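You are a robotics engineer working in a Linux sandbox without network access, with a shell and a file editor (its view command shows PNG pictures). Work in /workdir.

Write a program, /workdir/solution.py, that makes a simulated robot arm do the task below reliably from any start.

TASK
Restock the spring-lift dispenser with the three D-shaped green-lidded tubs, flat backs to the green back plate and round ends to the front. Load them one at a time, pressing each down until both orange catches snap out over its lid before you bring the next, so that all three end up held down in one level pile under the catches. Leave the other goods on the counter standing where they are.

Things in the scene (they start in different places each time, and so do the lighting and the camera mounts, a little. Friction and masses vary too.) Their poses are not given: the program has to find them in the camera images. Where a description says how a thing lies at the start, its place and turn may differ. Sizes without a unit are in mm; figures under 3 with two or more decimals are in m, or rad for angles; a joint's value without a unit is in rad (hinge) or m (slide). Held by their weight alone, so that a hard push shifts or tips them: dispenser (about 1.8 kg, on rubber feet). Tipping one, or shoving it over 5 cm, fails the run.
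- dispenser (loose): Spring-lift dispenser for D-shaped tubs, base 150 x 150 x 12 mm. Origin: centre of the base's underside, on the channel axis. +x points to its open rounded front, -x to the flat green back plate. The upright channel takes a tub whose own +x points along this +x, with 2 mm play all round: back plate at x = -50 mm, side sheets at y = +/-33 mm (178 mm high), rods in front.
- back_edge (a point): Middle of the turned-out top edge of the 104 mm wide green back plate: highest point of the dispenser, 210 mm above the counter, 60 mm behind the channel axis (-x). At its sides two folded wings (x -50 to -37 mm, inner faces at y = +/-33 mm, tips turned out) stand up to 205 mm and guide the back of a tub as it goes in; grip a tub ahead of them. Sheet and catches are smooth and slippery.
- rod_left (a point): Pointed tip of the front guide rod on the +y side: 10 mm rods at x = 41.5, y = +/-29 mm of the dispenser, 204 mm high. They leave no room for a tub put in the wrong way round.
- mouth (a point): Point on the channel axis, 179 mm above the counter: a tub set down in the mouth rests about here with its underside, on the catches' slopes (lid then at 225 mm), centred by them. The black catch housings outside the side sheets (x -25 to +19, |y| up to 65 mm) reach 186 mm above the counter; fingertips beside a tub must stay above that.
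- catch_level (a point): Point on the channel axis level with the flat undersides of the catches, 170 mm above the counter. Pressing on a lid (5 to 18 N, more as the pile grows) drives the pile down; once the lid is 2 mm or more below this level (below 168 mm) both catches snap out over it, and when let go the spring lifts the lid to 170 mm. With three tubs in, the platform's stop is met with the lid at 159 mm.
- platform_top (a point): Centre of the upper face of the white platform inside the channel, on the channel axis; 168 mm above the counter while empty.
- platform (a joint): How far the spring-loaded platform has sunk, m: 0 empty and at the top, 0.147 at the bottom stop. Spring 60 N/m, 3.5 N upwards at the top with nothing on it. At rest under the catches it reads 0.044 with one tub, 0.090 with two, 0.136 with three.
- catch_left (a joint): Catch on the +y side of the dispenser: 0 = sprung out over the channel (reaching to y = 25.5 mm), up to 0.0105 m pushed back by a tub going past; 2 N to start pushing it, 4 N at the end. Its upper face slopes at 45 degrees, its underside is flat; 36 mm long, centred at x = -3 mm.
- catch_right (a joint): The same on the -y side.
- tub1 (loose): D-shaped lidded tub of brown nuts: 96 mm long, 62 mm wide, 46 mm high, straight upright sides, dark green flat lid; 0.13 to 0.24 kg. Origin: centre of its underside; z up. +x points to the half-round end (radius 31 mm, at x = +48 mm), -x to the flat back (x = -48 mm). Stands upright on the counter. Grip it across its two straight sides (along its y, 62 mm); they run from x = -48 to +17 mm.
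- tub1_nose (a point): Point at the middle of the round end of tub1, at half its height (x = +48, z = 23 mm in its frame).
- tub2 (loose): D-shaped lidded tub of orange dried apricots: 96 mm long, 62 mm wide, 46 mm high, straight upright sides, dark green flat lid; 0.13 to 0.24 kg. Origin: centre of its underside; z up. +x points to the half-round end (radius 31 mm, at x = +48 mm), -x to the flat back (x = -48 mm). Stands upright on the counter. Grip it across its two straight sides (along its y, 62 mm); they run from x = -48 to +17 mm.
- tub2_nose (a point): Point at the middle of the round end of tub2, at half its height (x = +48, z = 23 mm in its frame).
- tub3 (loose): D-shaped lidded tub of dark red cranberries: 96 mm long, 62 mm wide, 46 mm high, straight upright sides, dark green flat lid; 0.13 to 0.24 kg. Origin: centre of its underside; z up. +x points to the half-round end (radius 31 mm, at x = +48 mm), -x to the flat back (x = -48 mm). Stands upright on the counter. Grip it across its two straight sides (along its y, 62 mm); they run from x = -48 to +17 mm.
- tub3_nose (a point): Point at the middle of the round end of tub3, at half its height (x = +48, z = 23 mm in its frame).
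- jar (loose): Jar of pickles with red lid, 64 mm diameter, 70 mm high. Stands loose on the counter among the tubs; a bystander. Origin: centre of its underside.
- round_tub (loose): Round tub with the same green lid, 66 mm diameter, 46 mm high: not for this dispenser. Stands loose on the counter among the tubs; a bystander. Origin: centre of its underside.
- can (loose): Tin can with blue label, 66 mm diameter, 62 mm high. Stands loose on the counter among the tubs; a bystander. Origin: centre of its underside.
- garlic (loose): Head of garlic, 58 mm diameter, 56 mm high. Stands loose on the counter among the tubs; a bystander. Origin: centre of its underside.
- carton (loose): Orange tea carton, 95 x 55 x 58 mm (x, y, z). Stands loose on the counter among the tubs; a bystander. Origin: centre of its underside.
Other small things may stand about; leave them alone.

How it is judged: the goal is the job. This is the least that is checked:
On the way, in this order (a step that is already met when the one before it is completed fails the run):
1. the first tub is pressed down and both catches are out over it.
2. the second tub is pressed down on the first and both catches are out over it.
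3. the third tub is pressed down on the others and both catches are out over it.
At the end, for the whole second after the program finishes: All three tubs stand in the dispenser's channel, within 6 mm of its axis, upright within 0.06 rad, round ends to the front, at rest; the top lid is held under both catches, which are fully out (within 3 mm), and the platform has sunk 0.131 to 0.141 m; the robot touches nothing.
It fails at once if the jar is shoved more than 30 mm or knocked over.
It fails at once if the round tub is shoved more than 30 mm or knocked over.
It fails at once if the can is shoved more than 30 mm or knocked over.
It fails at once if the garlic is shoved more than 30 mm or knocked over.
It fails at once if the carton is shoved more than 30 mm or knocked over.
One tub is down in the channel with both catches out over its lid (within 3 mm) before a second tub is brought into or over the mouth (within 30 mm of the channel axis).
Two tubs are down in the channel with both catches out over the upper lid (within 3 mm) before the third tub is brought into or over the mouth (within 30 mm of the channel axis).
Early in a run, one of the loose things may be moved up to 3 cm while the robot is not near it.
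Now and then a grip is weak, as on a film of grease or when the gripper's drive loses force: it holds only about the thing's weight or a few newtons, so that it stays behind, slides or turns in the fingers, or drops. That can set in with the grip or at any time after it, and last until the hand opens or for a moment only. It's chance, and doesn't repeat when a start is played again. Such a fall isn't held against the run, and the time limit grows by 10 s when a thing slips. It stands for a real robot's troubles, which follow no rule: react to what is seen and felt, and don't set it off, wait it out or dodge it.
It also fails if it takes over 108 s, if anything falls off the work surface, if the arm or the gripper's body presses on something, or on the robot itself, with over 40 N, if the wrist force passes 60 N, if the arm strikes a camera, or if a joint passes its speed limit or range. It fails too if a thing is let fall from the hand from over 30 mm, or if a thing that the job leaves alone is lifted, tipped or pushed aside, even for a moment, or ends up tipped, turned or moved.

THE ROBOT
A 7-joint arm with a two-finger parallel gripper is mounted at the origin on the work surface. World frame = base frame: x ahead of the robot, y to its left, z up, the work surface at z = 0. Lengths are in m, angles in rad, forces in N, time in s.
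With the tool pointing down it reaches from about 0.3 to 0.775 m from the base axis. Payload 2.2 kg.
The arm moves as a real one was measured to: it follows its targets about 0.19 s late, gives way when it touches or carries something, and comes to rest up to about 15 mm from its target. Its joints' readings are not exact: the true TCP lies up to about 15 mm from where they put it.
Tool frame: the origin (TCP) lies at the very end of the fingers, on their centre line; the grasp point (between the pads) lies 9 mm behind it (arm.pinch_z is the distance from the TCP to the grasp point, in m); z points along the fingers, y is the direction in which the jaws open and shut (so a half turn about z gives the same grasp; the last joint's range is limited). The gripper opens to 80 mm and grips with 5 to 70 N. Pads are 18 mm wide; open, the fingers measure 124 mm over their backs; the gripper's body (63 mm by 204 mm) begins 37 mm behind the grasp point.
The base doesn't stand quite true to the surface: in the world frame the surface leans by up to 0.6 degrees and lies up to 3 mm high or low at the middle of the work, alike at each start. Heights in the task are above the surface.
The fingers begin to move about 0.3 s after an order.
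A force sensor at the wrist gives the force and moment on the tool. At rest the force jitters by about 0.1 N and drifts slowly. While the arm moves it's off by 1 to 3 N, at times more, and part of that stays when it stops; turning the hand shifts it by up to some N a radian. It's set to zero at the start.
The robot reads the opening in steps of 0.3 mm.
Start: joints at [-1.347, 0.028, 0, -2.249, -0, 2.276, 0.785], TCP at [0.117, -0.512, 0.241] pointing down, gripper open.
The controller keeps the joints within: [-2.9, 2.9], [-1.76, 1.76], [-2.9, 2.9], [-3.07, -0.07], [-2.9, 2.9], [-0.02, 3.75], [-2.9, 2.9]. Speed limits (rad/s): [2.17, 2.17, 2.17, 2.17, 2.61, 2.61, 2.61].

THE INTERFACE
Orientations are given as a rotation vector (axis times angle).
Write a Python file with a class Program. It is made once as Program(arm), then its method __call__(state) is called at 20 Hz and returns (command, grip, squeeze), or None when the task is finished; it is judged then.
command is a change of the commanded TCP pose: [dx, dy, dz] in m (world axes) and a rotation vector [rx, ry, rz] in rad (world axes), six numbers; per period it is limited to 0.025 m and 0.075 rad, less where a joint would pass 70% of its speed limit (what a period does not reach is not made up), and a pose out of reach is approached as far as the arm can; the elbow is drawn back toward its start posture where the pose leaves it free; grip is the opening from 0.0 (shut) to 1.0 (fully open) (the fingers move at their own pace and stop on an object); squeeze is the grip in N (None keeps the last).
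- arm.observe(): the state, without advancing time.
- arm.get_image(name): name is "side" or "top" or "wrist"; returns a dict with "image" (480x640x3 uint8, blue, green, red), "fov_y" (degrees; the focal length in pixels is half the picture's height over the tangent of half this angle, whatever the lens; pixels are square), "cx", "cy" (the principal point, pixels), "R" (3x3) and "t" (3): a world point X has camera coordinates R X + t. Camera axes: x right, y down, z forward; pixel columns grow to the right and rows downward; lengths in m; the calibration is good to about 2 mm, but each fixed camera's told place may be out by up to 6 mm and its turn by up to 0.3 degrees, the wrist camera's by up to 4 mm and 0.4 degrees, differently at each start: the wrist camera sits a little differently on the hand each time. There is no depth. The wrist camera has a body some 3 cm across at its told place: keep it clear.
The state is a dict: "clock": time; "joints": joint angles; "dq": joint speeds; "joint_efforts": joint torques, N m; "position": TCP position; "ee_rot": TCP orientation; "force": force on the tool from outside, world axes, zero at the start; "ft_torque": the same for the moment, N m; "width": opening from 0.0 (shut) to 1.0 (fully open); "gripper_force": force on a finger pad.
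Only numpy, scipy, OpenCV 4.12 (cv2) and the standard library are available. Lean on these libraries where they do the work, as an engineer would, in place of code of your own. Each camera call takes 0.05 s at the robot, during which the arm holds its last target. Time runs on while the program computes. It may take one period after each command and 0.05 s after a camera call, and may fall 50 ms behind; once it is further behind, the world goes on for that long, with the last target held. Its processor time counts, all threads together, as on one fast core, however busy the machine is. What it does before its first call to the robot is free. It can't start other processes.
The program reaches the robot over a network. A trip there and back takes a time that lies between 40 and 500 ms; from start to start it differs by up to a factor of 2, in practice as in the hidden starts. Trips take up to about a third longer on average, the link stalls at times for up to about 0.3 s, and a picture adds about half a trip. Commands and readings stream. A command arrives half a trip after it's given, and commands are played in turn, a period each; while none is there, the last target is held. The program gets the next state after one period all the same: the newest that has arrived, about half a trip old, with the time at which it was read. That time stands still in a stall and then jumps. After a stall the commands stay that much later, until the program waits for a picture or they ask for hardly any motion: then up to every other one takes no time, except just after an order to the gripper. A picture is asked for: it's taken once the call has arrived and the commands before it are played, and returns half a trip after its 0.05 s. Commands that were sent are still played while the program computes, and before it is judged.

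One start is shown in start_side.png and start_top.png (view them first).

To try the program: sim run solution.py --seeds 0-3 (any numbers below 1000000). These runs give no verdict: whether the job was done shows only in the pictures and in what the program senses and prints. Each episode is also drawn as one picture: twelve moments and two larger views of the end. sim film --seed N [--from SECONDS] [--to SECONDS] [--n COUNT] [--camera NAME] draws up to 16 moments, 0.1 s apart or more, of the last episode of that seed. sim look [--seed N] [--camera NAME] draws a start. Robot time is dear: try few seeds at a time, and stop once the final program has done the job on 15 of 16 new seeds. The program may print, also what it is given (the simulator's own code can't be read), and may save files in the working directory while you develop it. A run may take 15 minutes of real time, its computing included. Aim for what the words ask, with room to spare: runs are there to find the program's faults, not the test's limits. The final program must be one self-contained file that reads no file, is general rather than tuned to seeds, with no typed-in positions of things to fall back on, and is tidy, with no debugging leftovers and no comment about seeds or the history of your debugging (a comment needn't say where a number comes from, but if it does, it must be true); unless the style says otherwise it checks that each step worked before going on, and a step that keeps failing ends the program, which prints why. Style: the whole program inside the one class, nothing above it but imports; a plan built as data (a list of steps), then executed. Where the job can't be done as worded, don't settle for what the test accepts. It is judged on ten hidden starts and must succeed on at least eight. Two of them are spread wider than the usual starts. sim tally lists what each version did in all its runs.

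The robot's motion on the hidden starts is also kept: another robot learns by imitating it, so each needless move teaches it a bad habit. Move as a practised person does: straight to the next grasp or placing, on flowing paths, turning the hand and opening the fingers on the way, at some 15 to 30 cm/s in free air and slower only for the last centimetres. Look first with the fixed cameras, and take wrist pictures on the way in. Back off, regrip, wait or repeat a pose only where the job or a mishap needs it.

View /workdir/start_side.png

View /workdir/start_top.png

```bash
cd /workdir; ls -la; sim --help; sim run --help; sim look --help; sim film --help; nproc; python3 -V
```

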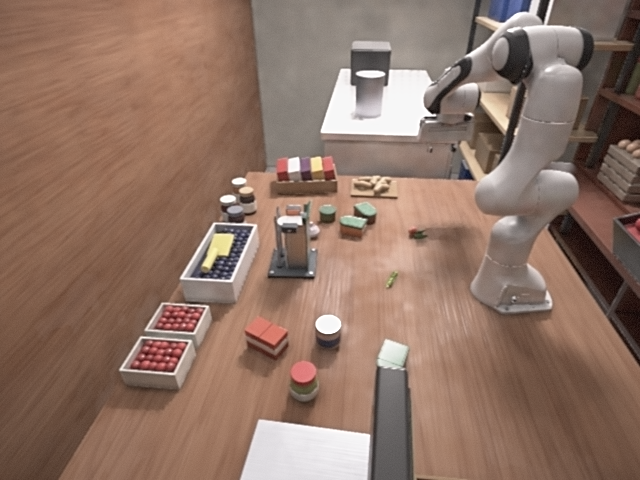

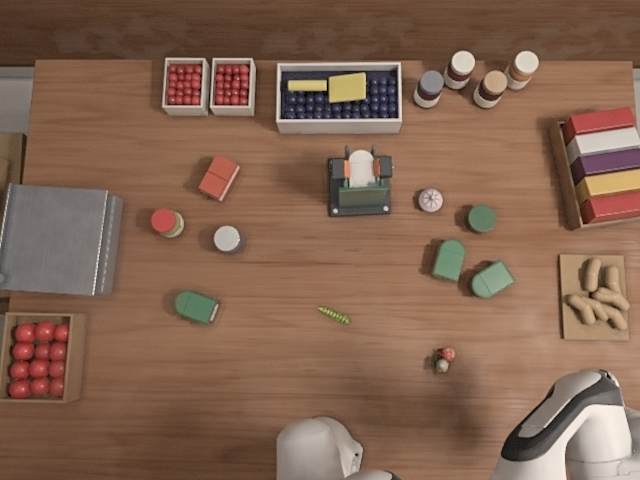

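```text
total 812
drwxr-xr-x  3 agent agent   4096 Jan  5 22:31 .
drwxr-xr-x 23 root  root    4096 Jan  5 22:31 ..
drwxr-xr-x  2 agent agent   4096 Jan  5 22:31 pics
-rw-r--r--  1 agent agent 418310 Jan  1  1970 start_side.png
-rw-r--r--  1 agent agent 393688 Jan  1  1970 start_top.png
usage: sim [-h] {run,look,film,tally} ...

positional arguments:
  {run,look,film,tally}

options:
  -h, --help            show this help message and exit
usage: sim run [-h] [--seeds SEEDS] [--film] program

positional arguments:
  program

options:
  -h, --help     show this help message and exit
  --seeds SEEDS
  --film
usage: sim look [-h] [--seed SEED] [--camera CAMERA]

options:
  -h, --help       show this help message and exit
  --seed SEED
  --camera CAMERA
usage: sim film [-h] [--seed SEED] [--from START] [--to STOP] [--n N]
                [--camera CAMERA]

options:
  -h, --help       show this help message and exit
  --seed SEED
  --from START
  --to STOP
  --n N
  --camera CAMERA
4
Python 3.13.15
```

```bash
cd /workdir; mkdir -p data; cat > probe.py <<'E'
import numpy as np, pickle, time, os
class Program:
    def __init__(s, arm):
        s.arm=arm
    def __call__(s, st):
        d={n:s.arm.get_image(n) for n in ("top","side","wrist")}
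        d['state']=st
        print([a for a in dir(s.arm) if not a.startswith('_')])
        print(st, s.arm.observe()['clock'])
        for n in ("top","side","wrist"):
            c=d[n]; print(n,{k:np.round(v,4).tolist() for k,v in c.items() if k!='image'}, -np.array(c['R']).T@c['t'])
        f='data/p_%d.pkl'%time.time_ns()
        print(f)
        pickle.dump(d,open(f,'wb'))
        return None
E
time sim run probe.py --seeds 0-3; ls data pics; sim tally
```

```text
seed 0: ran (2.26 s)
  peaks (forces smoothed over 0.04 s; joint_speed as a share of its limit): {'wrist_N': 0.06, 'joint_speed': 0.0}
  printed:
    ['PlanningError', 'get_image', 'observe', 'pinch_z']
    {'clock': 0.0, 'joints': array([-1.34704259e+00,  2.65777155e-02,  1.15093408e-04, -2.24814948e+00,
            8.69491761e-08,  2.27645882e+00,  7.85406168e-01]), 'dq': array([-2.86514060e-03, -6.75584219e-04, -2.35633973e-03, -6.77482954e-05,
            1.31417000e-03,  4.66114829e-03,  6.97054085e-04]), 'joint_efforts': array([ -0.16581617, -28.97106931,  -0.1125651 ,  20.61415595,
             0.47123257,   2.19605386,  -0.0333577 ]), 'position': array([ 0.11663386, -0.512258  ,  0.24200661]), 'ee_rot': array([ 2.45482433e+00, -1.95874145e+00,  2.12848762e-03]), 'force': array([0., 0., 0.]), 'ft_torque': array([-0.00190081, -0.00122952, -0.00285913]), 'gripper_force': 0.0, 'width': 0.9994285714285716} 0.8667
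    top {'fov_y': 48.8705, 'cx': 325.18, 'cy': 232.0373, 'R': [[-0.0073, -1.0, 0.0047], [-0.9816, 0.0063, -0.191], [0.1909, -0.006, -0.9816]], 't': [-0.0286, 0.5206, 1.1856]} [ 0.2844429  -0.02475408  1.26333806]
    side {'fov_y': 62.5362, 'cx': 327.0498, 'cy': 235.416, 'R': [[-0.9965, -0.0833, 0.0113], [-0.0548, 0.5422, -0.8384], [0.0637, -0.8361, -0.5449]], 't': [0.4982, 0.1608, 1.1642]} [0.43114059 0.92765239 0.76354774]
    wrist {'fov_y': 68.7442, 'cx': 327.3277, 'cy': 240.7597, 'R': [[-0.9751, -0.2218, 0.0005], [-0.2076, 0.9134, 0.35], [-0.0781, 0.3412, -0.9367]], 't': [0.0185, 0.4469, 0.5242]} [ 0.15180218 -0.58293816  0.33463998]
    data/p_1799188356279515011.pkl
seed 1: ran (1.9 s)
  peaks (forces smoothed over 0.04 s; joint_speed as a share of its limit): {'wrist_N': 0.06, 'joint_speed': 0.0}
  printed:
    ['PlanningError', 'get_image', 'observe', 'pinch_z']
    {'clock': 0.0, 'joints': array([-1.34703852e+00,  2.65814511e-02,  1.09408822e-04, -2.24815354e+00,
            1.23841807e-06,  2.27646960e+00,  7.85398111e-01]), 'dq': array([-0.00245027,  0.00037803,  0.0030564 ,  0.00238658,  0.00167029,
            0.00250767,  0.00150985]), 'joint_efforts': array([ -0.16464248, -28.96233592,  -0.10836664,  20.62455208,
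             0.47901217,   2.19940809,  -0.03349444]), 'position': array([ 0.11663324, -0.51225853,  0.24200384]), 'ee_rot': array([ 2.45482890e+00, -1.95873363e+00,  2.13285839e-03]), 'force': array([0., 0., 0.]), 'ft_torque': array([ 0.00282141, -0.00645526,  0.00190986]), 'gripper_force': 0.0, 'width': 0.9994285714285716} 0.55
    top {'fov_y': 48.8705, 'cx': 325.18, 'cy': 232.0373, 'R': [[-0.0201, -0.9998, -0.0006], [-0.98, 0.0199, -0.1981], [0.1981, -0.0034, -0.9802]], 't': [-0.0084, 0.5155, 1.2067]} [ 0.26591788 -0.01443404  1.28490734]
    side {'fov_y': 62.5362, 'cx': 327.0498, 'cy': 235.416, 'R': [[-0.9981, -0.0562, -0.0245], [-0.0106, 0.5516, -0.834], [0.0603, -0.8322, -0.5512]], 't': [0.5014, 0.1345, 1.1877]} [0.43025591 0.94236749 0.77899161]
    wrist {'fov_y': 68.7442, 'cx': 327.3277, 'cy': 240.7597, 'R': [[-0.9751, -0.2218, 0.0005], [-0.2076, 0.9134, 0.35], [-0.0781, 0.3412, -0.9367]], 't': [0.0185, 0.4469, 0.5242]} [ 0.15180079 -0.58293851  0.33464206]
    data/p_1799188355967281656.pkl
seed 2: ran (1.95 s)
  peaks (forces smoothed over 0.04 s; joint_speed as a share of its limit): {'wrist_N': 0.06, 'joint_speed': 0.0}
  printed:
    ['PlanningError', 'get_image', 'observe', 'pinch_z']
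    {'clock': 0.0, 'joints': array([-1.34703303e+00,  2.65815906e-02,  1.12030452e-04, -2.24814986e+00,
           -3.19636078e-06,  2.27647287e+00,  7.85400827e-01]), 'dq': array([ 0.00174045,  0.00150998,  0.00169345, -0.00213605,  0.00132007,
            0.00106007,  0.00063288]), 'joint_efforts': array([ -0.16597373, -28.97035218,  -0.12141939,  20.61406069,
             0.47362518,   2.19664658,  -0.04280424]), 'position': array([ 0.11663741, -0.51225983,  0.24200565]), 'ee_rot': array([ 2.45483165e+00, -1.95871923e+00,  2.13797898e-03]), 'force': array([0., 0., 0.]), 'ft_torque': array([ 0.00071056,  0.00370705, -0.002019  ]), 'gripper_force': 0.0, 'width': 0.9994285714285716} 0.6
    top {'fov_y': 48.8705, 'cx': 325.18, 'cy': 232.0373, 'R': [[0.0118, -0.9995, 0.031], [-0.981, -0.0175, -0.1933], [0.1938, -0.0281, -0.9806]], 't': [-0.0412, 0.5217, 1.2131]} [0.27714324 0.00206154 1.29180362]
    side {'fov_y': 62.5362, 'cx': 327.0498, 'cy': 235.416, 'R': [[-0.9961, -0.0882, -0.0017], [-0.0477, 0.555, -0.8305], [0.0742, -0.8271, -0.5571]], 't': [0.5103, 0.1609, 1.1967]} [0.42717649 0.94551005 0.80116489]
    wrist {'fov_y': 68.7442, 'cx': 327.3277, 'cy': 240.7597, 'R': [[-0.9751, -0.2218, 0.0005], [-0.2076, 0.9134, 0.35], [-0.0781, 0.3412, -0.9367]], 't': [0.0185, 0.4469, 0.5242]} [ 0.1518008  -0.58293686  0.33464392]
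    data/p_1799188355942388059.pkl
seed 3: ran (1.95 s)
  peaks (forces smoothed over 0.04 s; joint_speed as a share of its limit): {'wrist_N': 0.06, 'joint_speed': 0.0}
  printed:
    ['PlanningError', 'get_image', 'observe', 'pinch_z']
    {'clock': 0.0, 'joints': array([-1.34703698e+00,  2.65808572e-02,  1.07959195e-04, -2.24815033e+00,
            6.72451497e-06,  2.27646745e+00,  7.85402113e-01]), 'dq': array([ 2.59546144e-04,  2.06990374e-03, -5.66617105e-04, -1.47549298e-03,
           -5.44257091e-05, -1.37203150e-03,  2.62903009e-04]), 'joint_efforts': array([ -0.15710706, -28.96662272,  -0.11685978,  20.60608489,
             0.47339812,   2.20171566,  -0.03167174]), 'position': array([ 0.11663406, -0.51225925,  0.24200536]), 'ee_rot': array([ 2.45482330e+00, -1.95874417e+00,  2.13895601e-03]), 'force': array([0., 0., 0.]), 'ft_torque': array([-0.00187777, -0.00261044, -0.00399182]), 'gripper_force': 0.0, 'width': 0.9994285714285716} 0.5917
    top {'fov_y': 48.8705, 'cx': 325.18, 'cy': 232.0373, 'R': [[0.0232, -0.9997, -0.0034], [-0.9861, -0.0223, -0.1648], [0.1647, 0.0071, -0.9863]], 't': [-0.0163, 0.4996, 1.2251]} [ 0.29123194 -0.01394105  1.29062557]
    side {'fov_y': 62.5362, 'cx': 327.0498, 'cy': 235.416, 'R': [[-0.9968, -0.0795, 0.002], [-0.0432, 0.5194, -0.8534], [0.0668, -0.8508, -0.5212]], 't': [0.4835, 0.1756, 1.1803]} [0.41068343 0.95150856 0.76404735]
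    wrist {'fov_y': 68.7442, 'cx': 327.3277, 'cy': 240.7597, 'R': [[-0.9751, -0.2218, 0.0005], [-0.2076, 0.9134, 0.35], [-0.0781, 0.3412, -0.9367]], 't': [0.0185, 0.4469, 0.5242]} [ 0.15180186 -0.58293729  0.33464146]
    data/p_1799188355929197959.pkl
4 run
data:
p_1799188355929197959.pkl
p_1799188355942388059.pkl
p_1799188355967281656.pkl
p_1799188356279515011.pkl

pics:
version 1, probe.py: 4 runs, on seeds 0-3; peak wrist force 0 N, highest fall 0 mm, largest shift of a thing to be left alone 0 mm
The program as it stands hasn't run.

real	0m4.545s
user	0m0.027s
sys	0m0.000s
```

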